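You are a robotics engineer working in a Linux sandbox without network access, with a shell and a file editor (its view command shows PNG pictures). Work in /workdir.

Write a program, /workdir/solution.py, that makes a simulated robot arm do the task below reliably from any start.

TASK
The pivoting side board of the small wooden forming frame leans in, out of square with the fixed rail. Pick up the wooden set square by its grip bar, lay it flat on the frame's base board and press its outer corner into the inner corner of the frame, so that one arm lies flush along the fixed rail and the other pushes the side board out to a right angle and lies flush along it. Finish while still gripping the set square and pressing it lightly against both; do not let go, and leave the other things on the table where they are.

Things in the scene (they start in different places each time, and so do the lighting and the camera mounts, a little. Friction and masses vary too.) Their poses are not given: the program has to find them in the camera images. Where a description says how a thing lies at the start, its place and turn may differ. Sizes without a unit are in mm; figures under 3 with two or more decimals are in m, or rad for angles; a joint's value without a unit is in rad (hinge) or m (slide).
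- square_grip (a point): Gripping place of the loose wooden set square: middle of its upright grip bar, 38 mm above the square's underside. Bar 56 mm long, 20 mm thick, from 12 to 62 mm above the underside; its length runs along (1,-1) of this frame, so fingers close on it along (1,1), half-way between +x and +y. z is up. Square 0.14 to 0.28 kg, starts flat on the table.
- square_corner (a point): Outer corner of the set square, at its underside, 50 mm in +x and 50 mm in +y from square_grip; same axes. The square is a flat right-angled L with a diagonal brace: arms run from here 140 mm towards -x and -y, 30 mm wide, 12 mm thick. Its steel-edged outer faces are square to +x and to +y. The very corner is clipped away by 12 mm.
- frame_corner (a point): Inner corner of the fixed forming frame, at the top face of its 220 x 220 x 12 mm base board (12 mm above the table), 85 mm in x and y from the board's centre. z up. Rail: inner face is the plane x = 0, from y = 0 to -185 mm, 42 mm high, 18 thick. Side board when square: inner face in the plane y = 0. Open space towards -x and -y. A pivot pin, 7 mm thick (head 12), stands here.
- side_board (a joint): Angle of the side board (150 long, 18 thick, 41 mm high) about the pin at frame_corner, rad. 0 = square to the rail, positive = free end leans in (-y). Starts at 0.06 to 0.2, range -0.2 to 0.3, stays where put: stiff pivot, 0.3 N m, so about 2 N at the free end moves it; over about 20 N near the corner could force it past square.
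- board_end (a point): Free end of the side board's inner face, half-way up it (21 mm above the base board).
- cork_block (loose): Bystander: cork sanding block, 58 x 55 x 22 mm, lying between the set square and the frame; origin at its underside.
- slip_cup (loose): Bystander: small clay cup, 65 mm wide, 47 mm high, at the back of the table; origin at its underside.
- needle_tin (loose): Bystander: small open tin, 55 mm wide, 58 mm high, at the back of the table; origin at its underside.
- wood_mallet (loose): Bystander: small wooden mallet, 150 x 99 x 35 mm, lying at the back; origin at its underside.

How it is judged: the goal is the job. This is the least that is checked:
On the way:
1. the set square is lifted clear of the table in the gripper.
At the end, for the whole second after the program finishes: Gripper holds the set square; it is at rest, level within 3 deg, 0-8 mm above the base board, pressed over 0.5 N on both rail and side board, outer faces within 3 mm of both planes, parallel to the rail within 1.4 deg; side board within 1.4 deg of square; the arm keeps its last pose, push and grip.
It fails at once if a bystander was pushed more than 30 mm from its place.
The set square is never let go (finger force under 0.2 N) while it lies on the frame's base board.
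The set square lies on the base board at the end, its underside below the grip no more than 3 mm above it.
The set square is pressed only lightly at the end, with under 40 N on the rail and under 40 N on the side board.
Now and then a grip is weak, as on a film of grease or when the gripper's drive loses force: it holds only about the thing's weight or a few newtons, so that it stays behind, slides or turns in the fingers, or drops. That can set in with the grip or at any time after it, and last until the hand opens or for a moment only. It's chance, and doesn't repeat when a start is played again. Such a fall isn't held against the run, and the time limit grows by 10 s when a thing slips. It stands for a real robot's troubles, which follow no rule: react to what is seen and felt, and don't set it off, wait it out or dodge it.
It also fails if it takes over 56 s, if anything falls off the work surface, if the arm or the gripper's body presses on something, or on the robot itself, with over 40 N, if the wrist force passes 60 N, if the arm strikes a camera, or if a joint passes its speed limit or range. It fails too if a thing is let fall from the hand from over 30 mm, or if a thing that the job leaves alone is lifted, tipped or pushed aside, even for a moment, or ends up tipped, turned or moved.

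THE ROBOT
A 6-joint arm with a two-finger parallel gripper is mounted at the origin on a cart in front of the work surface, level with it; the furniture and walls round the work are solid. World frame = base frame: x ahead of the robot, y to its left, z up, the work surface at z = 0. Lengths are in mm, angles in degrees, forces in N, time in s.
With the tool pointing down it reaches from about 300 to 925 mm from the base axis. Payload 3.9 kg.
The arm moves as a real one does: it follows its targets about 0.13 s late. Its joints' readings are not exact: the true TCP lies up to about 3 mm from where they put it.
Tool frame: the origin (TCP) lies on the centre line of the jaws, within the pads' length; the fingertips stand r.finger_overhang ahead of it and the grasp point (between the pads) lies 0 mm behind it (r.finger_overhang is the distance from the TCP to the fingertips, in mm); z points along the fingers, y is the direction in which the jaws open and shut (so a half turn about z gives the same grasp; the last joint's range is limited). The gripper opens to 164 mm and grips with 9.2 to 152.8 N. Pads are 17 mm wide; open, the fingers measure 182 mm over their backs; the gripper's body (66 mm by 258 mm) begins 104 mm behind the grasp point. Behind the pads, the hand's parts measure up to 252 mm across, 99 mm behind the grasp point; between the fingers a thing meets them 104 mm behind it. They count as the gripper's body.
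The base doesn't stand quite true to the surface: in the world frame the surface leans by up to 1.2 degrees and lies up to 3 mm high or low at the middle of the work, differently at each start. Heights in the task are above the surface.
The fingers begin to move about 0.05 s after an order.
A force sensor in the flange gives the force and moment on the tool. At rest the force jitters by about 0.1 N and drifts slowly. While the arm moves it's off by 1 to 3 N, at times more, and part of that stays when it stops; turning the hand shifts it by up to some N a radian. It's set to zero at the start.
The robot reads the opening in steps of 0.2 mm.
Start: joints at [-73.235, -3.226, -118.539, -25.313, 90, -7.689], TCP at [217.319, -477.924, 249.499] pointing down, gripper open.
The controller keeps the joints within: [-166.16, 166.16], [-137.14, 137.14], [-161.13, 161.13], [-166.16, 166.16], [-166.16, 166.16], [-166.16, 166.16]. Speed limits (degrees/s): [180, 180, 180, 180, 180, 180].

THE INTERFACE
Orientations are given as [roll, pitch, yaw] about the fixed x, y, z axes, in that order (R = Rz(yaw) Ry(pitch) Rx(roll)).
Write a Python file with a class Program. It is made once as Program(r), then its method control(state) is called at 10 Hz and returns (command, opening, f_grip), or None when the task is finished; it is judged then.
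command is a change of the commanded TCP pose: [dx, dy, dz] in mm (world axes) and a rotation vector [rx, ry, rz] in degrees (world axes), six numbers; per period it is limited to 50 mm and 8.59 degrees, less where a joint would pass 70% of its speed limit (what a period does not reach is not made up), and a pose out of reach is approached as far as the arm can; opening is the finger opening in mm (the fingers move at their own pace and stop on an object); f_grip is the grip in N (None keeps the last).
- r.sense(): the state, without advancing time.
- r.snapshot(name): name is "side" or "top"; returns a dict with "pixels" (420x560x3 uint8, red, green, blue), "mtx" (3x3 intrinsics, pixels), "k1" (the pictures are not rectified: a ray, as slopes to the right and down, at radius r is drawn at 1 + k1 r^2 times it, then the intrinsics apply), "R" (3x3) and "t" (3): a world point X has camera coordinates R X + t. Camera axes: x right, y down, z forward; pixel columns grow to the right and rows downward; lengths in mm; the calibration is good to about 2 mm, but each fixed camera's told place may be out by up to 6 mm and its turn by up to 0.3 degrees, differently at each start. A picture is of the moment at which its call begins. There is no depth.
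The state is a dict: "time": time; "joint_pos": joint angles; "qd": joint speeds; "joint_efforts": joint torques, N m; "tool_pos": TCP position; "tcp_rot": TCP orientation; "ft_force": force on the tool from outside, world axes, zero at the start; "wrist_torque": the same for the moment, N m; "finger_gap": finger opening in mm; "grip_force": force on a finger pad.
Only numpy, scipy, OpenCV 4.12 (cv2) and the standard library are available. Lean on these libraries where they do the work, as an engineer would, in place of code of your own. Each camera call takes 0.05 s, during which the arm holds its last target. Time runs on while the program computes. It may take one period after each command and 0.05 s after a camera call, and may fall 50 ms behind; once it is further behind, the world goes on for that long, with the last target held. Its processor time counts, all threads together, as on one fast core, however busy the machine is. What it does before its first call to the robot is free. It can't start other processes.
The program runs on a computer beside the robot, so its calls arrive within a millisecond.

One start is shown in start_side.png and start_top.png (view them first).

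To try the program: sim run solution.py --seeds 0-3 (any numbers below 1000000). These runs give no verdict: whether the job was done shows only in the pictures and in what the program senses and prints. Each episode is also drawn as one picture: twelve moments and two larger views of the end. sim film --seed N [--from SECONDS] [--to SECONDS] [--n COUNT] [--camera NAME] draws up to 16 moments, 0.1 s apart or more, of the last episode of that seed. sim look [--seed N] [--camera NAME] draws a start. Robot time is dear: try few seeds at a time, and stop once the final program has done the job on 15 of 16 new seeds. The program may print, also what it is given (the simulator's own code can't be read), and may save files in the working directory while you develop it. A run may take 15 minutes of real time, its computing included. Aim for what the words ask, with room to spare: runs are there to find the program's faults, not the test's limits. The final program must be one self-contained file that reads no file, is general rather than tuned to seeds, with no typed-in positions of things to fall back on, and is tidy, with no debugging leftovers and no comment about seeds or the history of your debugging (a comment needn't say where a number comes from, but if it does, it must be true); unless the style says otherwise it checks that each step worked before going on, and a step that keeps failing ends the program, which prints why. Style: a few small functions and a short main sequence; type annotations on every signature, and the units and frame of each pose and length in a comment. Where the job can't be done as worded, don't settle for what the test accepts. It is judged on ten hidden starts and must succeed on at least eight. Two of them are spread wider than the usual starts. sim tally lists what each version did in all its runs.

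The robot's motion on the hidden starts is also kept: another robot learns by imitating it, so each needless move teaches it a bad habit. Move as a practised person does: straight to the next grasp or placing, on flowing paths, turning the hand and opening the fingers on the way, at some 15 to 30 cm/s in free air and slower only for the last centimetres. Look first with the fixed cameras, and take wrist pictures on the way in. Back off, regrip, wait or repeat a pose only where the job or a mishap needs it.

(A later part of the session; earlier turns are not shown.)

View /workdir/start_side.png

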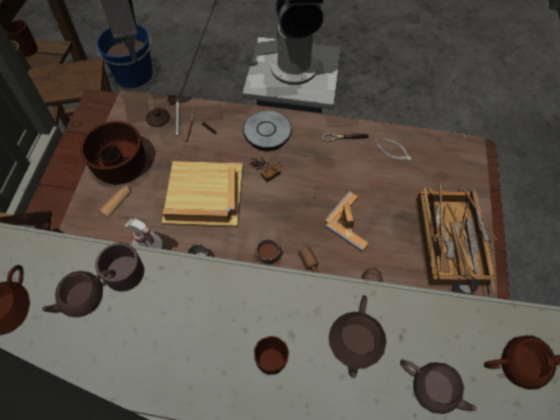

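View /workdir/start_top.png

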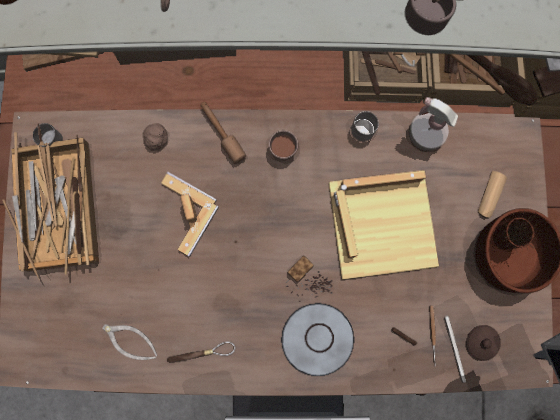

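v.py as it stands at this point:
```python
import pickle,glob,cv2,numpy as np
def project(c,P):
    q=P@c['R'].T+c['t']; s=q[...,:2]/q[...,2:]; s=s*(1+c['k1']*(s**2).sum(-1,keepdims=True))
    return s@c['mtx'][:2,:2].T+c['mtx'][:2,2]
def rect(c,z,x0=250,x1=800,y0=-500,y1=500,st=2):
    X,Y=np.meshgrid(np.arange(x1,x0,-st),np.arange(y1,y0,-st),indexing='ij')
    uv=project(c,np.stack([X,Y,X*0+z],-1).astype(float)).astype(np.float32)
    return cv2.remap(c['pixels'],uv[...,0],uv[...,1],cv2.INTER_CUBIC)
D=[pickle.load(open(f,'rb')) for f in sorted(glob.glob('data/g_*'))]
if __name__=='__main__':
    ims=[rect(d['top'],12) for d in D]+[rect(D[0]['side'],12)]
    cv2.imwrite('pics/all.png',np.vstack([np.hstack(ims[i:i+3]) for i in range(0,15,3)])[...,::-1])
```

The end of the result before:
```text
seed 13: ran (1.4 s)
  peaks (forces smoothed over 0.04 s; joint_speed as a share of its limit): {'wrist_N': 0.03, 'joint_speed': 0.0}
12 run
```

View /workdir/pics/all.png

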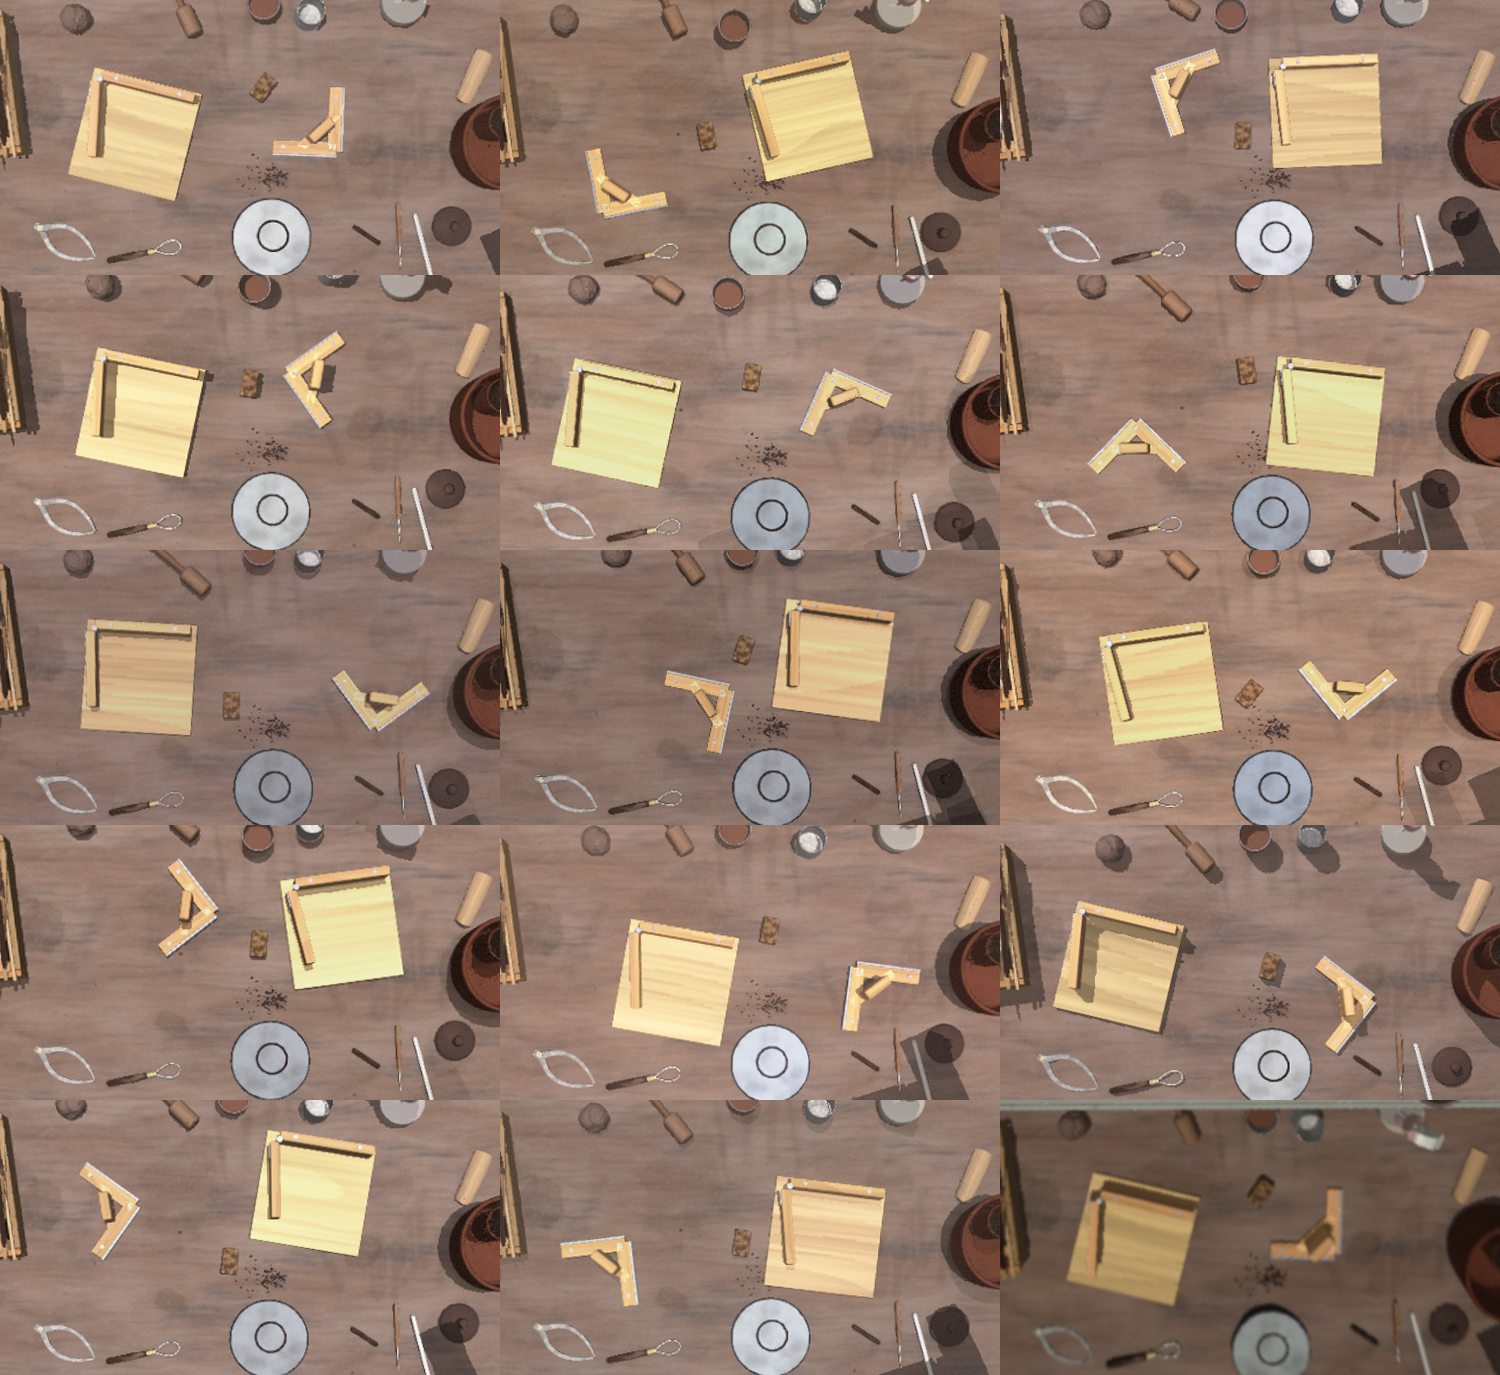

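```bash
cd /workdir; cat > v2.py <<'E'
from v import *
def loc(i,r,c): return (800-2*r,500-2*c)
items=[(0,125,315),(0,130,135),(1,185,120),(1,115,305),(11,180,345),(11,140,120)]
rows=[]
for i,r,c in items:
    x,y=loc(i,r,c)
    rows.append(np.hstack([rect(D[i][n],12,x-150,x+150,y-150,y+150,0.75) for n in('top','side')]))
cv2.imwrite('pics/z.png',np.vstack([np.hstack(rows[i:i+2]) for i in (0,2,4)])[...,::-1])
E
python3 v2.py
```

View /workdir/pics/z.png

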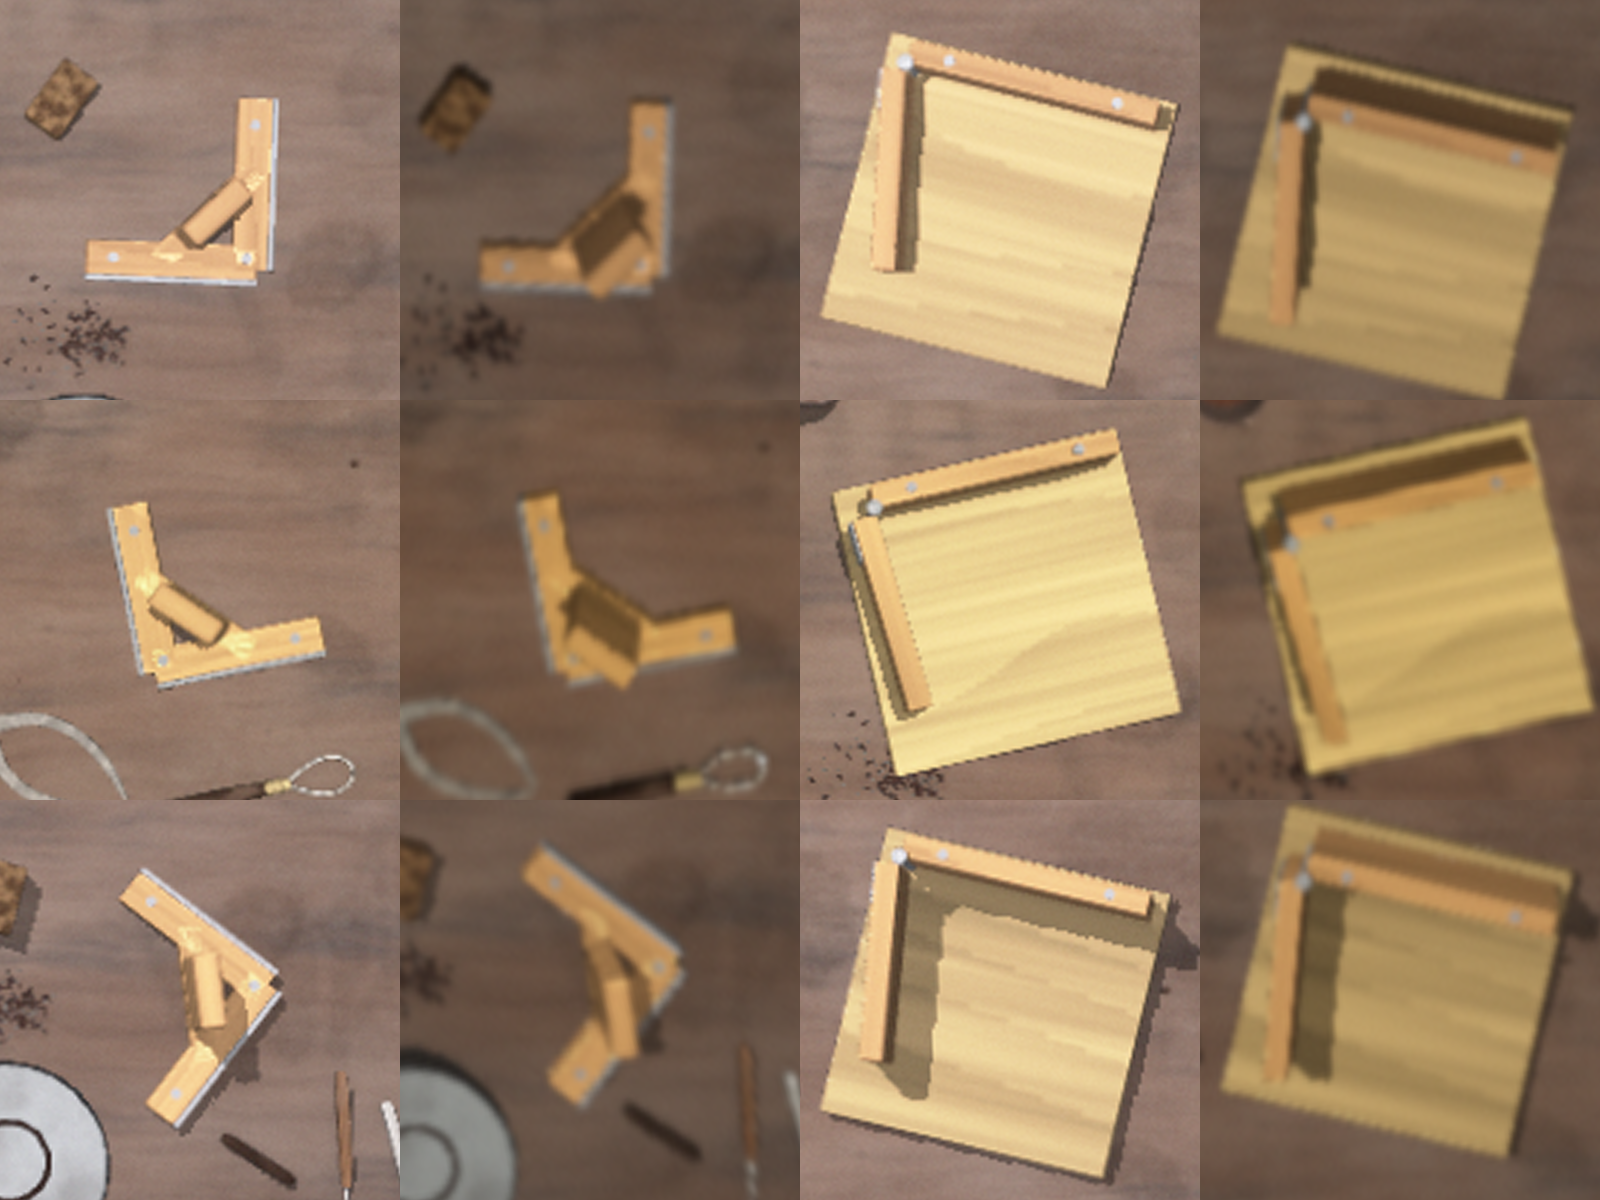

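```bash
cd /workdir; cat > per.py <<'E'
from v import *
import time
from scipy.optimize import minimize
from scipy.spatial.transform import Rotation as Rot
def rz(a): c,s=np.cos(np.radians(a)),np.sin(np.radians(a)); return np.array([[c,-s,0],[s,c,0],[0,0,1]])
def sample(img,c,P):
    uv=project(c,P).astype(np.float32).reshape(1,-1,2) if P.ndim==2 else project(c,P).astype(np.float32)
    from scipy.ndimage import map_coordinates
    return np.stack([map_coordinates(img[...,k],[uv[...,1],uv[...,0]],order=1,mode='nearest') for k in range(3)],-1).reshape(P.shape)
def edges(segs,step=4):
    P=[];N=[]
    for a,b,z in segs:
        a=np.array(a,float);b=np.array(b,float);L=np.linalg.norm(b-a);t=(b-a)/L
        for s in np.arange(2,L-1,step): P.append([*(a+s*t),z]);N.append([t[1],-t[0],0])
    return np.array(P),np.array(N)
SQ=edges([((38,50),(-90,50),12),((-90,50),(-90,20),12),((-90,20),(-42,20),12),((20,-42),(20,-90),12),((20,-90),(50,-90),12),((50,-90),(50,38),12)],3)
FR=edges([((-195,25),(-195,-195),0),((-195,-195),(0,-195),0),((0,-20),(0,-185),42)])
def score(img,c,E,R,p):
    P=E[0]@R.T+p;N=E[1]@R.T
    a=sample(img,c,np.vstack([P-1.5*N,P+1.5*N]));n=len(P)
    return np.mean(np.sum(a[:n]-a[n:],1))/3
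def fit(c,E,x,z):
    img=cv2.GaussianBlur(c['pixels'].astype(np.float32),(0,0),0.7)
    r=minimize(lambda v:-score(img,c,E,rz(v[2]),np.array([v[0],v[1],z])),x,method='Nelder-Mead',options=dict(initial_simplex=np.vstack([x,x+np.diag([3,3,2])]),xatol=.03,fatol=.03))
    return r.x,-r.fun
def coarse(c,polys,yaws,st=4):
    o=rect(c,12,200,860,-520,520,st).astype(np.float32)
    f=(o[...,1]-o[...,2])/(o[...,1]+o[...,2]+20); f=np.clip((f-np.median(f))/0.08,0,1).astype(np.float32)
    best=[]
    h=int(max(np.linalg.norm(p,axis=1).max() for p in polys)/st)+5
    for a in yaws:
        T=np.zeros((2*h+1,2*h+1),np.uint8)
        for p in polys: cv2.fillPoly(T,[np.round((h-(p@rz(a)[:2,:2].T)[:,::-1]/st)*16).astype(np.int32)],1,shift=4)
        ring=cv2.dilate(T,np.ones((7,7)))-T
        K=(T/T.sum()-ring/ring.sum()).astype(np.float32)
        m=cv2.filter2D(f,-1,K,borderType=cv2.BORDER_CONSTANT);_,v,_,(j,i)=cv2.minMaxLoc(m)
        best.append((v,860-i*st,520-j*st,a))
    return max(best),f
if __name__=='__main__':
  A=[];B=[];F=[];out=[]
  for d in D:
    t=time.process_time()
    c=d['top']
    s,f=coarse(c,[np.array([(48,48),(-90,48),(-90,20),(-35,20),(20,-35),(20,-90),(48,-90.)])],np.arange(0,360,6))
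    b,_=coarse(c,[110*np.array([(1,1),(-1,1),(-1,-1),(1,-1.)])],np.arange(-45,45,3))
    sx,ss=fit(c,SQ,np.array(s[1:],float),0)
    b0=np.array(b[1:],float);b0[:2]+=(rz(b[3])@[85,85,0])[:2]
    bx,bs=fit(c,FR,b0,12)
    t=time.process_time()-t
    sx2,_=fit(d['side'],SQ,sx,0);bx2,_=fit(d['side'],FR,bx,12)
    print(np.round(s,2),sx.round(1),round(ss),(sx2-sx).round(1),'|',np.round(b[0],2),(b0-bx).round(1),bx.round(1),round(bs),(bx2-bx).round(1),round(t,2))
    out.append((sx,bx))
    g=np.stack(np.meshgrid(np.arange(100,-100,-.25),np.arange(100,-100,-.25),indexing='ij'),-1)
    A.append(sample(c['pixels'].astype(np.float32),c,np.concatenate([g,g[...,:1]*0+12],-1)@rz(sx[2]).T+[sx[0],sx[1],0]))
    g=np.stack(np.meshgrid(np.arange(100,-300,-.5),np.arange(100,-300,-.5),indexing='ij'),-1)
    B.append(sample(c['pixels'].astype(np.float32),c,np.concatenate([g,g[...,:1]*0+42],-1)@rz(bx[2]).T+[bx[0],bx[1],12]))
  pickle.dump(out,open('data/fit.pk','wb'))
  cv2.imwrite('pics/z.png',np.hstack([np.mean(A,0),np.mean(B,0)])[...,::-1])
E
python3 per.py
```

View /workdir/pics/z.png

```text
[   0.77  540.   -132.    180.  ] [ 537.6 -129.8  178. ] 19 [-6.4 -2.4  0.7] | 0.91 [-0.6 -0.9 -0.9] [636.7 293.  -14.1] 43 [-12.5   4.4   0.5] 0.21
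[  0.79 420.   260.   102.  ] [420.2 264.3 101.2] 34 [ 3.6 -8.2  0.1] | 0.93 [ 0.3 -3.6 -0.9] [633.2 -11.6  12.9] 50 [ 2.7 -9.7 -0. ] 0.19
[  0.79 628.   140.    18.  ] [628.8 140.7  18.3] 48 [ 2.5  4.  -0.1] | 0.92 [0.  2.1 0.8] [660.4 -60.7   2.2] 46 [ 6.3  4.3 -0.6] 0.19
[   0.81  596.   -132.     36.  ] [ 596.7 -127.3   35.2] 42 [8.  5.3 0.8] | 0.9 [-2.3 -0.3 -0.2] [627.1 285.8 -11.8] 62 [4.9 4.7 0.7] 0.19
[   0.75  552.   -180.    336.  ] [ 553.6 -180.4  336.2] 37 [ 3.5 -5.6  0.6] | 0.91 [-2.5 -0.8  0.2] [607.3 334.3 -12.2] 53 [-1.  -4.7  0.3] 0.19
[  0.73 448.   228.   318.  ] [453.8 228.2 316. ] 43 [-4.  -1.7  0.8] | 0.91 [0.4 1.3 0.4] [613.  -73.6  -6.4] 46 [ 4.6 -0.4  0.6] 0.19
[   0.75  504.   -260.    126.  ] [ 500.4 -257.2  126.4] 43 [ 0.8 10.2 -0.1] | 0.89 [-0.3  1.1  0.5] [637.6 303.3  -3.5] 42 [ 3.3  7.6 -0.2] 0.19
[  0.77 492.    92.   258.  ] [492.6  88.3 257.9] 40 [-4.6  0.4  0.4] | 0.9 [ 0.2 -1.4 -1. ] [677.1 -92.   -8. ] 46 [0.1 1.3 0.7] 0.19
[   0.76  528.   -192.    132.  ] [ 529.6 -186.4  129.4] 23 [-11.6 -10.4  -0.3] | 0.9 [-0.   1.1  0.9] [606.7 276.1   8.1] 49 [-1.4 -4.4  0. ] 0.19
[  0.76 636.   132.   222.  ] [632.9 126.6 217.9] 52 [-7.1  0.3  0.3] | 0.89 [-2.  -0.4  1.1] [668.7 -86.4   7.9] 59 [-7.2  1.3  0. ] 0.19
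[   0.74  468.   -248.    354.  ] [ 474.2 -244.7  352.5] 50 [-1.5  2.9  0.7] | 0.81 [-0.9 -5.3 -1.9] [585.7 218.8 -10.1] 39 [-9.9  4.7  0.2] 0.19
[   0.79  444.   -184.    234.  ] [ 445.7 -188.8  232.3] 49 [15.3 -2.   0.3] | 0.9 [-5.1  1.7  1.6] [621.9 327.8 -13.6] 57 [14.8 -1.1  0.5] 0.19
[  0.78 584.   288.   234.  ] [583.9 282.3 234.5] 45 [-4.5 -5.1  0.3] | 0.91 [0.2 1.4 0.6] [713.1 -54.8  -9.6] 55 [-2.2 -5.6  0.4] 0.19
[  0.77 472.   288.   276.  ] [475.6 284.4 276.8] 43 [ 3.2 -0.1 -0.3] | 0.87 [-1.1  1.8  0.8] [622.5 -74.1  -6.8] 44 [-15.   -3.6  -0.2] 0.19
[ WARN:0@6.108] global loadsave.cpp:1063 imwrite_ Unsupported depth image for selected encoder is fallbacked to CV_8U.
```

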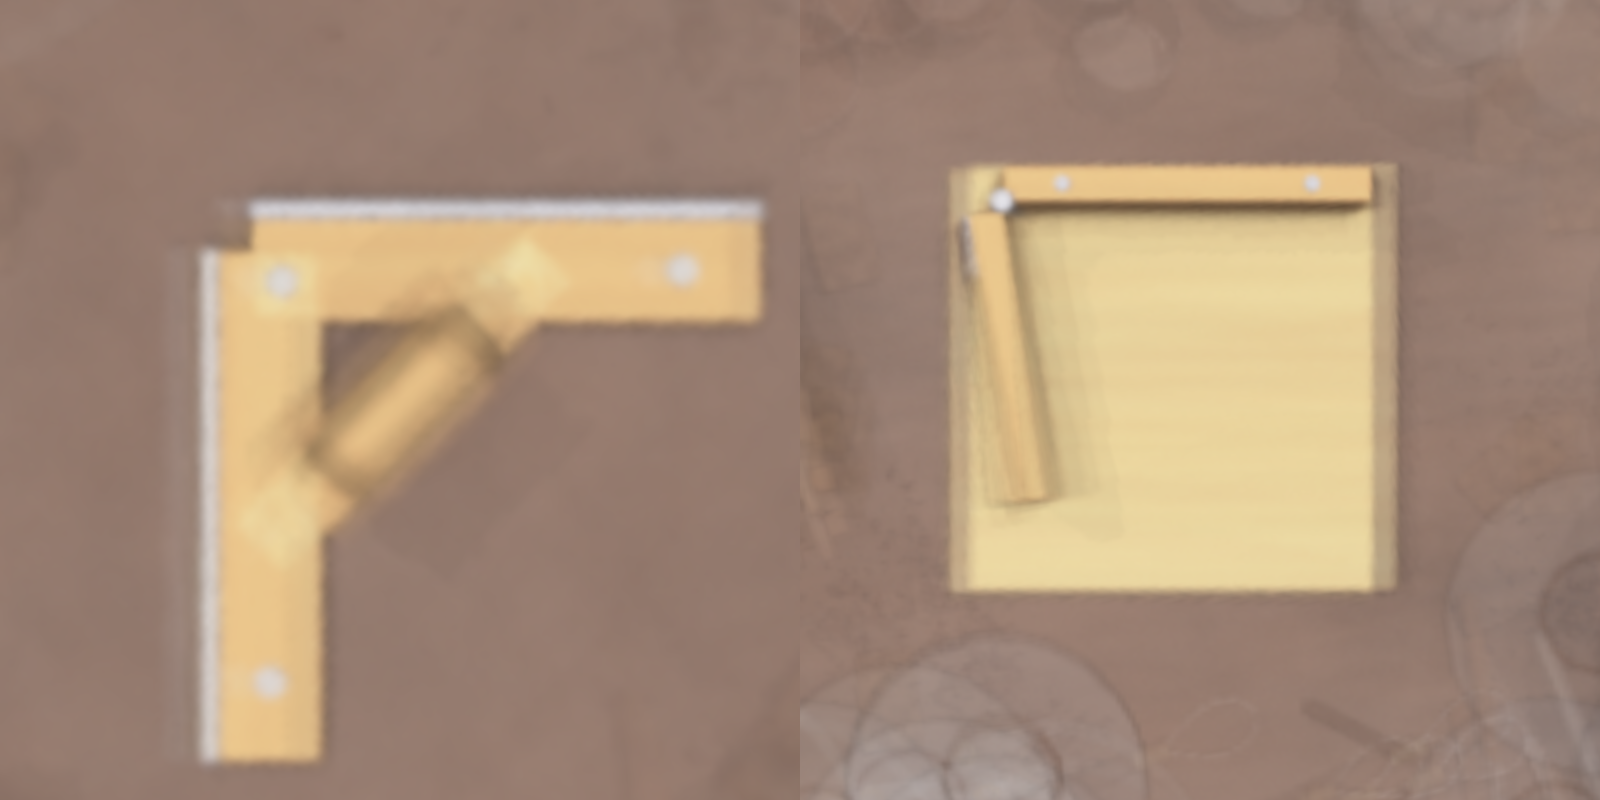

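```bash
cd /workdir; cat > exp.py <<'E'
import numpy as np, cv2, pickle, time, os
from scipy.spatial.transform import Rotation as Rot
FIT=pickle.load(open('data/fit.pk','rb'))
import glob
TS=[pickle.load(open(f,'rb'))['top']['t'] for f in sorted(glob.glob('data/g_*'))]
def rz(a): return Rot.from_euler('z',a,degrees=True).as_matrix()
class Program:
    def __init__(s,r):
        s.r=r; c=r.snapshot('top'); s.i=int(np.argmin([np.linalg.norm(c['t']-t) for t in TS]))
        s.sq,s.fr=FIT[s.i]; s.st=r.sense(); s.p=np.r_[s.st['tool_pos'],s.st['tcp_rot'][2]]; s.op=164; s.g=s.run(); s.log=[];s.pics={};s.tag=''
    def control(s,st):
        s.st=st; s.log.append((s.tag,s.p.copy(),st))
        try: p=next(s.g)
        except StopIteration:
            pickle.dump((s.log,s.pics,s.sq,s.fr),open('data/e_%d.pkl'%s.i,'wb')); print(s.i); return None
        d=p-s.p; s.p=p.copy()
        return np.r_[d[:3],0,0,d[3]],s.op,80
    def glide(s,W,V):
        W=[s.p]+W;T=[0]
        for a,b,v in zip(W,W[1:],V): T.append(T[-1]+max(np.linalg.norm((b-a)[:3])/v,abs(b[3]-a[3])/78))
        t=np.arange(-4,np.ceil(T[-1]*10)+5)/10
        P=np.stack([np.convolve(np.interp(t,T,np.array(W)[:,k]),np.array([1,2,3,2,1])/9,'valid') for k in range(4)],1)
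        for p in P[1:]: yield p
    def wait(s,n):
        for _ in range(n): yield s.p
    def snap(s,n): s.pics[n]=dict(top=s.r.snapshot('top'),side=s.r.snapshot('side'),st=s.r.sense())
    def push(s,d,v,F):
        f0=s.st['ft_force']
        for _ in range(150):
            if -(s.st['ft_force']-f0)@d>F: break
            yield s.p+np.r_[d*v/10,0]
    def run(s):
        x,y,a=s.sq; q1=np.degrees(np.arctan2(y,x))-7
        yaw=q1+(a-45-q1+180)%360-180
        s.op=70;s.tag='go'
        yield from s.glide([np.array([x,y,140,yaw]),np.array([x,y,38,yaw])],[280,150])
        yield from s.wait(1)
        s.op=0;s.tag='close'
        yield from s.wait(10)
        R=rz(s.fr[2]); g=np.r_[s.fr[:2],0]+R@[-70,-98,0]; fy=s.fr[2]-45;s.tag='carry'
        yield from s.glide([np.array([x,y,125,yaw]),np.array([*g[:2],125,fy]),np.array([*g[:2],66,fy])],[150,280,150])
        s.tag='hover'
        yield from s.wait(4); s.snap('hover')
        s.tag='down'
        yield from s.push(np.array([0,0,-1.]),8,6); s.tag='w'
        yield from s.wait(6); s.snap('down'); s.tag='up'
        yield s.p+[0,0,2,0]
        yield from s.wait(5); s.tag='rail'
        yield from s.push(R[:,0],8,6); s.tag='w'
        yield from s.wait(6);s.tag='back'
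        yield s.p-np.r_[R[:,0]*1.5,0]
        yield from s.wait(4);s.tag='side'
        yield from s.push(R[:,1],8,8); s.tag='w'
        yield from s.wait(12); s.snap('end')
E
sim run exp.py --seeds 0-1
cat > tr.py <<'E'
import pickle,sys,numpy as np
from scipy.spatial.transform import Rotation as Rot
np.set_printoptions(suppress=True,linewidth=200,precision=2,floatmode='fixed')
log,pics,sq,fr=pickle.load(open(sys.argv[1],'rb'))
R=Rot.from_euler('z',fr[2],degrees=True).as_matrix();o=np.r_[fr[:2],0]
for k,(t,p,s) in enumerate(log):
    if t in('go','carry') and k%3 or t=='side' and k%2: continue
    print('%.1f'%s['time'],t,(p[:3]-o)@R,(s['tool_pos']-p[:3])@R,'F',s['ft_force']@R,'M',s['wrist_torque']@R,'%.1f %.0f'%(s['finger_gap'],s['grip_force']))
E
python3 tr.py data/e_0.pkl
```

```text
seed 0: ran (20.95 s)
  peaks (forces smoothed over 0.04 s; joint_speed as a share of its limit): {'wrist_N': 38.35, 'joint_speed': 0.52}
  printed:
    0
seed 1: ran (24.15 s)
  peaks (forces smoothed over 0.04 s; joint_speed as a share of its limit): {'wrist_N': 14.53, 'joint_speed': 0.26}
  printed:
    1
seed 0 drawn, picture: /workdir/pics/film_16_0.png
seed 1 drawn, picture: /workdir/pics/film_16_1.png
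2 run
0.1  [-218.75 -849.82  249.36] [0.00 0.00 0.00] F [ 0.02 -0.03  0.03] M [ 0.01  0.00 -0.00] 164.1 0
0.3 go [-208.90 -831.68  244.59] [ -5.75 -11.79   3.83] F [-1.60 -0.19  0.82] M [-0.12  0.10 -0.01] 133.2 0
0.7 go [-183.27 -784.50  232.17] [-10.39 -20.64   6.08] F [-3.98 -0.26  0.38] M [-0.04  0.12  0.03] 88.5 0
0.9 go [-156.65 -735.51  219.28] [-10.39 -20.87   6.13] F [-6.34 -3.89 -0.39] M [-0.09  0.21  0.05] 70.1 0
1.2 go [-130.04 -686.51  206.39] [-10.28 -20.89   6.65] F [-7.91 -6.20  0.30] M [-0.20  0.26  0.08] 70.1 0
1.6 go [-103.43 -637.52  193.50] [-10.15 -20.94   6.90] F [-8.25 -8.75 -0.05] M [-0.29  0.28  0.11] 70.1 0
1.9 go [ -76.81 -588.53  180.60] [-10.09 -20.93   6.89] F [ -6.36 -12.34  -0.46] M [-0.41  0.24  0.13] 70.1 0
2.1 go [ -50.20 -539.54  167.71] [-11.12 -20.44   5.77] F [ -5.75 -14.49  -0.57] M [-0.47  0.20  0.16] 70.1 0
2.5 go [ -23.59 -490.54  154.82] [-11.12 -20.57   5.86] F [ -2.39 -15.83  -0.34] M [-0.54  0.07  0.16] 70.1 0
2.8 go [   0.41 -446.37  138.77] [ -9.09 -17.04   8.32] F [  1.68 -15.65  -0.30] M [-0.50 -0.06  0.16] 70.1 0
3.0 go [   7.01 -434.22  101.74] [ 0.03 -2.88 18.68] F [  4.32 -15.81   1.02] M [-0.45 -0.17  0.16] 70.1 0
3.4 go [   7.01 -434.22   57.99] [ 1.35 -0.43 18.93] F [  3.41 -16.71   0.38] M [-0.53 -0.09  0.13] 70.1 0
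3.6 go [   7.01 -434.22   38.42] [ 0.82 -0.38  5.98] F [  3.20 -15.80  -0.96] M [-0.51 -0.11  0.14] 70.1 0
4.0 close [   7.01 -434.22   38.00] [ 0.42 -0.16  0.68] F [  3.32 -15.90   0.13] M [-0.52 -0.09  0.15] 66.8 0
4.0 close [   7.01 -434.22   38.00] [ 0.31 -0.14  0.48] F [  3.26 -15.90   0.05] M [-0.52 -0.09  0.14] 53.8 0
4.2 close [   7.01 -434.22   38.00] [ 0.25 -0.14  0.36] F [  2.97 -15.56   0.34] M [-0.52 -0.11  0.13] 39.3 0
4.2 close [   7.01 -434.22   38.00] [ 0.14 -0.28  0.28] F [  2.92 -17.29   1.20] M [-0.86  0.06  0.14] 24.3 1
4.3 close [   7.01 -434.22   38.00] [ 0.25 -0.12  0.32] F [  2.69 -16.78   1.74] M [-0.58  0.04  0.13] 19.5 80
4.5 close [   7.01 -434.22   38.00] [ 0.28 -0.11  0.35] F [  2.55 -16.43   1.60] M [-0.57  0.05  0.12] 19.5 80
4.5 close [   7.01 -434.22   38.00] [ 0.25 -0.09  0.34] F [  2.52 -16.39   2.04] M [-0.59  0.10  0.13] 19.5 80
4.7 close [   7.01 -434.22   38.00] [ 0.25 -0.13  0.31] F [  1.98 -16.71   3.11] M [-0.66  0.23  0.12] 19.5 80
4.8 close [   7.01 -434.22   38.00] [ 0.27 -0.12  0.32] F [  1.78 -17.28   3.87] M [-0.67  0.28  0.13] 19.5 80
4.8 close [   7.01 -434.22   38.00] [ 0.23 -0.13  0.28] F [  1.57 -17.43   3.91] M [-0.70  0.33  0.13] 19.5 80
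5.2 carry [   7.01 -434.22   54.67] [ -1.85   0.15 -11.79] F [  2.11 -16.35  -5.10] M [-0.49 -0.04  0.14] 19.5 80
5.5 carry [   6.94 -433.92   97.67] [ -0.62  -0.28 -18.70] F [  3.10 -16.03  -3.04] M [-0.53 -0.11  0.14] 19.5 80
5.8 carry [   2.98 -416.62  123.67] [  1.98 -10.16  -7.75] F [  3.38 -17.36  -1.87] M [-0.61 -0.11  0.15] 19.5 80
6.0 carry [  -6.12 -376.87  125.00] [  4.52 -16.85   0.41] F [  0.14 -16.94  -2.59] M [-0.54  0.00  0.16] 19.5 80
6.3 carry [ -15.51 -335.91  125.00] [  3.98 -16.97   0.10] F [ -3.29 -16.39  -2.12] M [-0.50  0.10  0.16] 19.5 80
6.7 carry [ -24.89 -294.95  125.00] [  3.97 -16.99   0.09] F [ -4.84 -14.23  -3.26] M [-0.44  0.17  0.16] 19.5 80
7.0 carry [ -34.27 -253.99  125.00] [  3.42 -17.14   0.29] F [ -7.87 -11.43  -2.20] M [-0.36  0.25  0.12] 19.5 80
7.2 carry [ -43.65 -213.03  125.00] [  3.46 -17.16   0.34] F [-8.29 -8.04 -3.81] M [-0.25  0.26  0.10] 19.5 80
7.5 carry [ -53.03 -172.07  125.00] [  3.44 -17.23   0.30] F [-6.56 -4.05 -2.91] M [-0.11  0.23  0.05] 19.5 80
7.8 carry [ -62.42 -131.11  125.00] [  3.47 -17.26   0.34] F [-4.17 -1.82 -2.69] M [-0.05  0.14  0.02] 19.5 80
8.2 carry [ -69.21 -101.45  112.58] [  1.62 -10.26   8.09] F [-2.76 -0.34 -1.92] M [ 0.10  0.09 -0.01] 19.5 80
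8.4 carry [-70.00 -98.00  76.25] [ 0.53 -0.36 15.48] F [-1.68  0.39 -2.36] M [ 0.06  0.05 -0.00] 19.5 80
8.8 carry [-70.00 -98.00  66.00] [ 0.14 -0.13  2.52] F [-0.91  0.31 -3.49] M [0.02 0.05 0.01] 19.5 80
8.8 hover [-70.00 -98.00  66.00] [ 0.21 -0.09  1.01] F [-1.17  0.24 -3.00] M [0.02 0.06 0.01] 19.5 80
8.9 hover [-70.00 -98.00  66.00] [ 0.24 -0.06  0.58] F [-1.59  0.04 -2.48] M [0.03 0.05 0.01] 19.5 80
9.1 hover [-70.00 -98.00  66.00] [ 0.22 -0.03  0.45] F [-1.33 -0.34 -2.68] M [0.02 0.06 0.01] 19.5 80
9.2 hover [-70.00 -98.00  66.00] [ 0.15 -0.09  0.35] F [-1.24 -0.19 -2.53] M [0.01 0.05 0.02] 19.5 80
9.3 down [-70.00 -98.00  65.20] [ 0.12 -0.08  0.88] F [-0.94 -0.09 -2.36] M [ 0.02  0.05 -0.00] 19.5 80
9.4 down [-70.00 -98.00  64.40] [ 0.10 -0.11  1.08] F [-1.30 -0.11 -2.58] M [0.01 0.06 0.01] 19.5 80
9.6 down [-70.00 -98.00  63.60] [ 0.04 -0.10  1.07] F [-1.06 -0.12 -2.67] M [ 0.00  0.04 -0.00] 19.5 80
9.7 down [-70.00 -98.00  62.80] [ 0.03 -0.13  1.07] F [-1.11 -0.69 -2.33] M [ 0.01  0.04 -0.01] 19.5 80
9.8 down [-70.00 -98.00  62.00] [ 0.05 -0.10  1.08] F [-1.19 -0.77 -2.61] M [-0.00  0.04 -0.01] 19.5 80
9.8 down [-70.00 -98.00  61.20] [ 0.08 -0.10  1.12] F [-0.76 -0.12 -2.07] M [0.02 0.04 0.00] 19.5 80
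9.9 down [-70.00 -98.00  60.40] [ 0.03 -0.11  1.09] F [-1.03 -0.29 -2.01] M [ 0.00  0.05 -0.00] 19.5 80
10.1 down [-70.00 -98.00  59.60] [ 0.07 -0.11  1.12] F [-1.43 -0.20 -2.57] M [0.01 0.06 0.00] 19.5 80
10.2 down [-70.00 -98.00  58.80] [ 0.07 -0.13  1.09] F [-0.97  0.29 -2.39] M [0.03 0.03 0.01] 19.5 80
10.2 down [-70.00 -98.00  58.00] [ 0.09 -0.10  1.14] F [-1.36 -0.17 -2.21] M [0.01 0.04 0.00] 19.5 80
10.3 down [-70.00 -98.00  57.20] [ 0.09 -0.08  1.16] F [-0.94 -0.37 -2.48] M [ 0.01  0.03 -0.00] 19.5 80
10.4 down [-70.00 -98.00  56.40] [ 0.06 -0.11  1.10] F [-1.22  0.29 -2.73] M [0.02 0.05 0.01] 19.5 80
10.6 down [-70.00 -98.00  55.60] [ 0.08 -0.13  1.10] F [-1.12  0.32 -2.45] M [0.03 0.06 0.01] 19.5 80
10.7 down [-70.00 -98.00  54.80] [ 0.06 -0.11  1.10] F [-0.87  0.08 -2.19] M [ 0.02  0.04 -0.00] 19.5 80
10.8 down [-70.00 -98.00  54.00] [ 0.32 -0.00  1.36] F [-2.47 -1.01  2.13] M [-0.07  0.32  0.06] 19.5 80
10.8 down [-70.00 -98.00  53.20] [0.73 0.26 1.90] F [-3.38 -2.49  7.65] M [-0.24  0.60  0.10] 19.5 80
10.9 w [-70.00 -98.00  53.20] [1.08 0.46 1.67] F [-4.18 -3.10 10.92] M [-0.28  0.86  0.15] 19.5 80
11.1 w [-70.00 -98.00  53.20] [1.24 0.56 1.66] F [-4.39 -3.13 11.42] M [-0.26  0.93  0.17] 19.5 80
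11.2 w [-70.00 -98.00  53.20] [1.28 0.55 1.63] F [-4.62 -3.23 11.24] M [-0.27  0.96  0.16] 19.5 80
11.2 w [-70.00 -98.00  53.20] [1.28 0.53 1.62] F [-4.57 -3.47 11.47] M [-0.28  0.97  0.14] 19.5 80
11.3 w [-70.00 -98.00  53.20] [1.26 0.54 1.61] F [-4.70 -3.35 11.49] M [-0.30  0.98  0.16] 19.5 80
11.4 w [-70.00 -98.00  53.20] [1.26 0.52 1.59] F [-4.87 -3.29 11.57] M [-0.30  0.96  0.16] 19.5 80
11.7 up [-70.00 -98.00  55.20] [ 1.23  0.55 -0.40] F [-4.02 -2.49 10.43] M [-0.10  0.79  0.15] 19.5 80
11.8 up [-70.00 -98.00  55.20] [ 0.81  0.39 -0.06] F [0.63 0.74 3.31] M [ 0.66 -0.32 -0.09] 19.5 80
11.8 up [-70.00 -98.00  55.20] [ 0.43  0.20 -0.01] F [0.66 0.87 3.36] M [ 0.63 -0.44 -0.08] 19.5 80
11.9 up [-70.00 -98.00  55.20] [ 0.19  0.05 -0.03] F [1.16 1.15 2.86] M [ 0.65 -0.46 -0.09] 19.5 80
12.1 up [-70.00 -98.00  55.20] [ 0.08  0.01 -0.00] F [0.63 1.05 2.87] M [ 0.63 -0.46 -0.08] 19.5 80
12.2 up [-70.00 -98.00  55.20] [ 0.05 -0.08  0.02] F [0.93 1.15 2.84] M [ 0.62 -0.44 -0.09] 19.5 80
12.2 rail [-69.20 -98.00  55.20] [-0.83 -0.10 -0.02] F [0.96 0.89 3.35] M [ 0.57 -0.50 -0.08] 19.5 80
12.3 rail [-68.40 -98.00  55.20] [-1.52 -0.02  0.04] F [-1.90 -0.67  3.72] M [0.09 0.28 0.01] 19.5 80
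12.4 rail [-67.60 -98.00  55.20] [-1.86  0.13  0.12] F [-2.94 -0.40  2.26] M [0.15 0.44 0.08] 19.5 80
12.6 rail [-66.80 -98.00  55.20] [-1.72  0.21  0.09] F [-2.45  0.22  1.90] M [0.23 0.41 0.08] 19.5 80
12.7 rail [-66.00 -98.00  55.20] [-1.45  0.18  0.14] F [-2.52  0.35  1.75] M [0.26 0.40 0.08] 19.5 80
12.8 rail [-65.20 -98.00  55.20] [-1.24  0.07  0.10] F [-3.03  0.16  1.96] M [0.28 0.41 0.08] 19.5 80
12.8 rail [-64.40 -98.00  55.20] [-1.13  0.03  0.10] F [-2.84  0.21  1.79] M [0.27 0.42 0.08] 19.5 80
12.9 rail [-63.60 -98.00  55.20] [-1.02 -0.05  0.11] F [-2.85 -0.24  1.73] M [0.25 0.42 0.07] 19.5 80
13.1 rail [-62.80 -98.00  55.20] [-1.00 -0.08  0.11] F [-2.57 -0.16  1.79] M [0.24 0.41 0.07] 19.5 80
13.2 rail [-62.00 -98.00  55.20] [-0.93 -0.11  0.13] F [-2.39  0.04  1.67] M [0.25 0.40 0.07] 19.5 80
13.2 rail [-61.20 -98.00  55.20] [-0.91 -0.12  0.14] F [-3.00 -0.20  1.70] M [0.23 0.43 0.08] 19.5 80
13.3 rail [-60.40 -98.00  55.20] [-0.89 -0.13  0.14] F [-3.12 -0.35  1.89] M [0.22 0.44 0.07] 19.5 80
13.4 rail [-59.60 -98.00  55.20] [-0.89 -0.14  0.14] F [-3.76  0.08  1.91] M [0.22 0.44 0.09] 19.5 80
13.6 rail [-58.80 -98.00  55.20] [-0.91 -0.15  0.13] F [-3.44  0.14  1.54] M [0.23 0.44 0.09] 19.5 80
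13.7 rail [-58.00 -98.00  55.20] [-0.91 -0.13  0.16] F [-3.20 -0.19  1.24] M [0.20 0.43 0.06] 19.5 80
13.8 rail [-57.20 -98.00  55.20] [-0.88 -0.16  0.13] F [-2.95 -0.11  1.43] M [0.22 0.41 0.07] 19.5 80
13.8 rail [-56.40 -98.00  55.20] [-0.92 -0.14  0.10] F [-2.95  0.04  1.58] M [0.23 0.42 0.07] 19.5 80
13.9 rail [-55.60 -98.00  55.20] [-0.91 -0.13  0.11] F [-3.72  0.06  1.62] M [0.22 0.44 0.07] 19.5 80
14.1 rail [-54.80 -98.00  55.20] [-0.89 -0.15  0.12] F [-3.46  0.37  1.40] M [0.25 0.42 0.07] 19.5 80
14.2 rail [-54.00 -98.00  55.20] [-0.89 -0.14  0.11] F [-3.36  0.48  1.45] M [0.22 0.43 0.07] 19.5 80
14.2 rail [-53.20 -98.00  55.20] [-0.92 -0.12  0.13] F [-3.12  0.09  1.65] M [0.23 0.42 0.07] 19.5 80
14.3 rail [-52.40 -98.00  55.20] [-0.90 -0.14  0.13] F [-2.93 -0.09  1.39] M [0.23 0.41 0.07] 19.5 80
14.4 rail [-51.60 -98.00  55.20] [-0.87 -0.15  0.15] F [-3.04 -0.33  1.32] M [0.22 0.41 0.07] 19.5 80
14.6 rail [-50.80 -98.00  55.20] [-0.93 -0.16  0.08] F [-3.08 -0.29  1.43] M [0.19 0.43 0.08] 19.5 80
14.7 rail [-50.00 -98.00  55.20] [-1.58 -0.28 -0.16] F [-15.87  -5.34  13.10] M [-0.83  3.80  0.07] 19.5 80
14.8 w [-50.00 -98.00  55.20] [-1.49 -0.23 -0.26] F [-22.11  -8.45  19.40] M [-1.50  5.41  0.04] 19.5 80
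14.8 w [-50.00 -98.00  55.20] [-1.51 -0.19 -0.27] F [-23.43  -9.30  21.08] M [-1.72  5.81  0.03] 19.5 80
14.9 w [-50.00 -98.00  55.20] [-1.50 -0.25 -0.30] F [-23.95  -9.29  21.11] M [-1.77  5.88  0.03] 19.5 80
15.1 w [-50.00 -98.00  55.20] [-1.51 -0.18 -0.26] F [-23.76  -9.36  21.52] M [-1.77  5.91  0.02] 19.5 80
15.2 w [-50.00 -98.00  55.20] [-1.46 -0.19 -0.23] F [-24.24  -9.41  21.29] M [-1.77  5.90  0.02] 19.5 80
15.2 w [-50.00 -98.00  55.20] [-1.47 -0.23 -0.26] F [-23.97  -9.23  21.64] M [-1.77  5.92  0.03] 19.5 80
15.3 back [-51.50 -98.00  55.20] [ 0.01 -0.21 -0.25] F [-23.93  -9.55  21.68] M [-1.78  5.91  0.02] 19.5 80
15.4 back [-51.50 -98.00  55.20] [-0.04 -0.21 -0.30] F [-20.26  -7.28  19.28] M [-1.27  4.99  0.03] 19.5 80
15.6 back [-51.50 -98.00  55.20] [-0.01 -0.24 -0.28] F [-18.62  -6.83  17.26] M [-1.02  4.52  0.05] 19.5 80
15.7 back [-51.50 -98.00  55.20] [-0.02 -0.25 -0.27] F [-18.04  -6.54  16.98] M [-0.97  4.41  0.03] 19.5 80
15.8 back [-51.50 -98.00  55.20] [-0.06 -0.21 -0.28] F [-17.98  -6.40  16.66] M [-0.96  4.38  0.04] 19.5 80
15.8 side [-51.50 -97.20  55.20] [ 0.00 -1.00 -0.24] F [-18.16  -6.12  17.06] M [-0.95  4.38  0.04] 19.5 80
16.1 side [-51.50 -95.60  55.20] [-0.04 -2.35 -0.15] F [-15.71  -8.96  14.35] M [-1.72  3.75  0.07] 19.5 80
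16.2 side [-51.50 -94.00  55.20] [-0.07 -2.51 -0.12] F [-15.06  -8.80  14.43] M [-1.70  3.68  0.07] 19.5 80
16.4 side [-51.50 -92.40  55.20] [-0.10 -2.53 -0.16] F [-15.53  -9.02  14.58] M [-1.75  3.76  0.07] 19.5 80
16.6 side [-51.50 -90.80  55.20] [-0.06 -2.53 -0.09] F [-15.84  -8.97  15.09] M [-1.78  3.86  0.08] 19.5 80
16.9 side [-51.50 -89.20  55.20] [-0.12 -2.55 -0.14] F [-16.10  -9.17  15.55] M [-1.82  3.93  0.07] 19.5 80
17.1 side [-51.50 -87.60  55.20] [-0.12 -2.49 -0.10] F [-16.01  -9.90  16.21] M [-1.88  3.99  0.06] 19.5 80
17.2 side [-51.50 -86.00  55.20] [-0.09 -2.51 -0.07] F [-17.18 -10.06  16.37] M [-1.93  4.11  0.06] 19.5 80
17.4 side [-51.50 -84.40  55.20] [-0.09 -2.51 -0.05] F [-17.12 -10.81  16.78] M [-2.01  4.20  0.06] 19.5 80
17.6 side [-51.50 -82.80  55.20] [-0.12 -2.54 -0.08] F [-17.54 -11.07  16.35] M [-2.06  4.30  0.05] 19.5 80
17.9 side [-51.50 -81.20  55.20] [-0.17 -2.56 -0.11] F [-18.18 -10.37  17.12] M [-2.10  4.40  0.06] 19.5 80
18.1 side [-51.50 -79.60  55.20] [-0.13 -2.55 -0.04] F [-17.76 -10.93  18.52] M [-2.18  4.47  0.06] 19.5 80
18.2 side [-51.50 -78.00  55.20] [-0.12 -2.58 -0.03] F [-19.88 -13.44  20.53] M [-2.75  4.90  0.09] 19.5 80
18.4 w [-51.50 -77.20  55.20] [-0.11 -2.56 -0.07] F [-23.46 -17.63  25.47] M [-3.68  5.85  0.09] 19.5 80
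18.6 w [-51.50 -77.20  55.20] [-0.14 -2.36 -0.08] F [-23.18 -17.39  25.70] M [-3.70  5.87  0.10] 19.5 80
18.6 w [-51.50 -77.20  55.20] [-0.12 -2.32 -0.06] F [-23.30 -17.56  25.56] M [-3.77  5.89  0.08] 19.5 80
18.8 w [-51.50 -77.20  55.20] [-0.14 -2.33 -0.09] F [-23.38 -17.75  25.77] M [-3.77  5.91  0.10] 19.5 80
18.9 w [-51.50 -77.20  55.20] [-0.12 -2.33 -0.09] F [-23.31 -17.92  26.00] M [-3.76  5.91  0.09] 19.5 80
18.9 w [-51.50 -77.20  55.20] [-0.13 -2.31 -0.06] F [-23.41 -17.74  25.79] M [-3.76  5.90  0.09] 19.5 80
19.1 w [-51.50 -77.20  55.20] [-0.14 -2.33 -0.10] F [-23.14 -17.84  25.92] M [-3.76  5.91  0.08] 19.5 80
19.1 w [-51.50 -77.20  55.20] [-0.16 -2.34 -0.11] F [-23.12 -17.70  25.83] M [-3.76  5.91  0.09] 19.5 80
19.2 w [-51.50 -77.20  55.20] [-0.12 -2.33 -0.08] F [-23.39 -17.70  25.93] M [-3.76  5.92  0.08] 19.5 80
19.4 w [-51.50 -77.20  55.20] [-0.15 -2.32 -0.10] F [-23.41 -17.73  25.89] M [-3.77  5.91  0.09] 19.5 80
19.4 w [-51.50 -77.20  55.20] [-0.12 -2.32 -0.08] F [-23.62 -17.83  26.07] M [-3.76  5.90  0.10] 19.5 80
19.6 w [-51.50 -77.20  55.20] [-0.14 -2.29 -0.09] F [-23.50 -17.92  25.60] M [-3.77  5.92  0.09] 19.5 80
```

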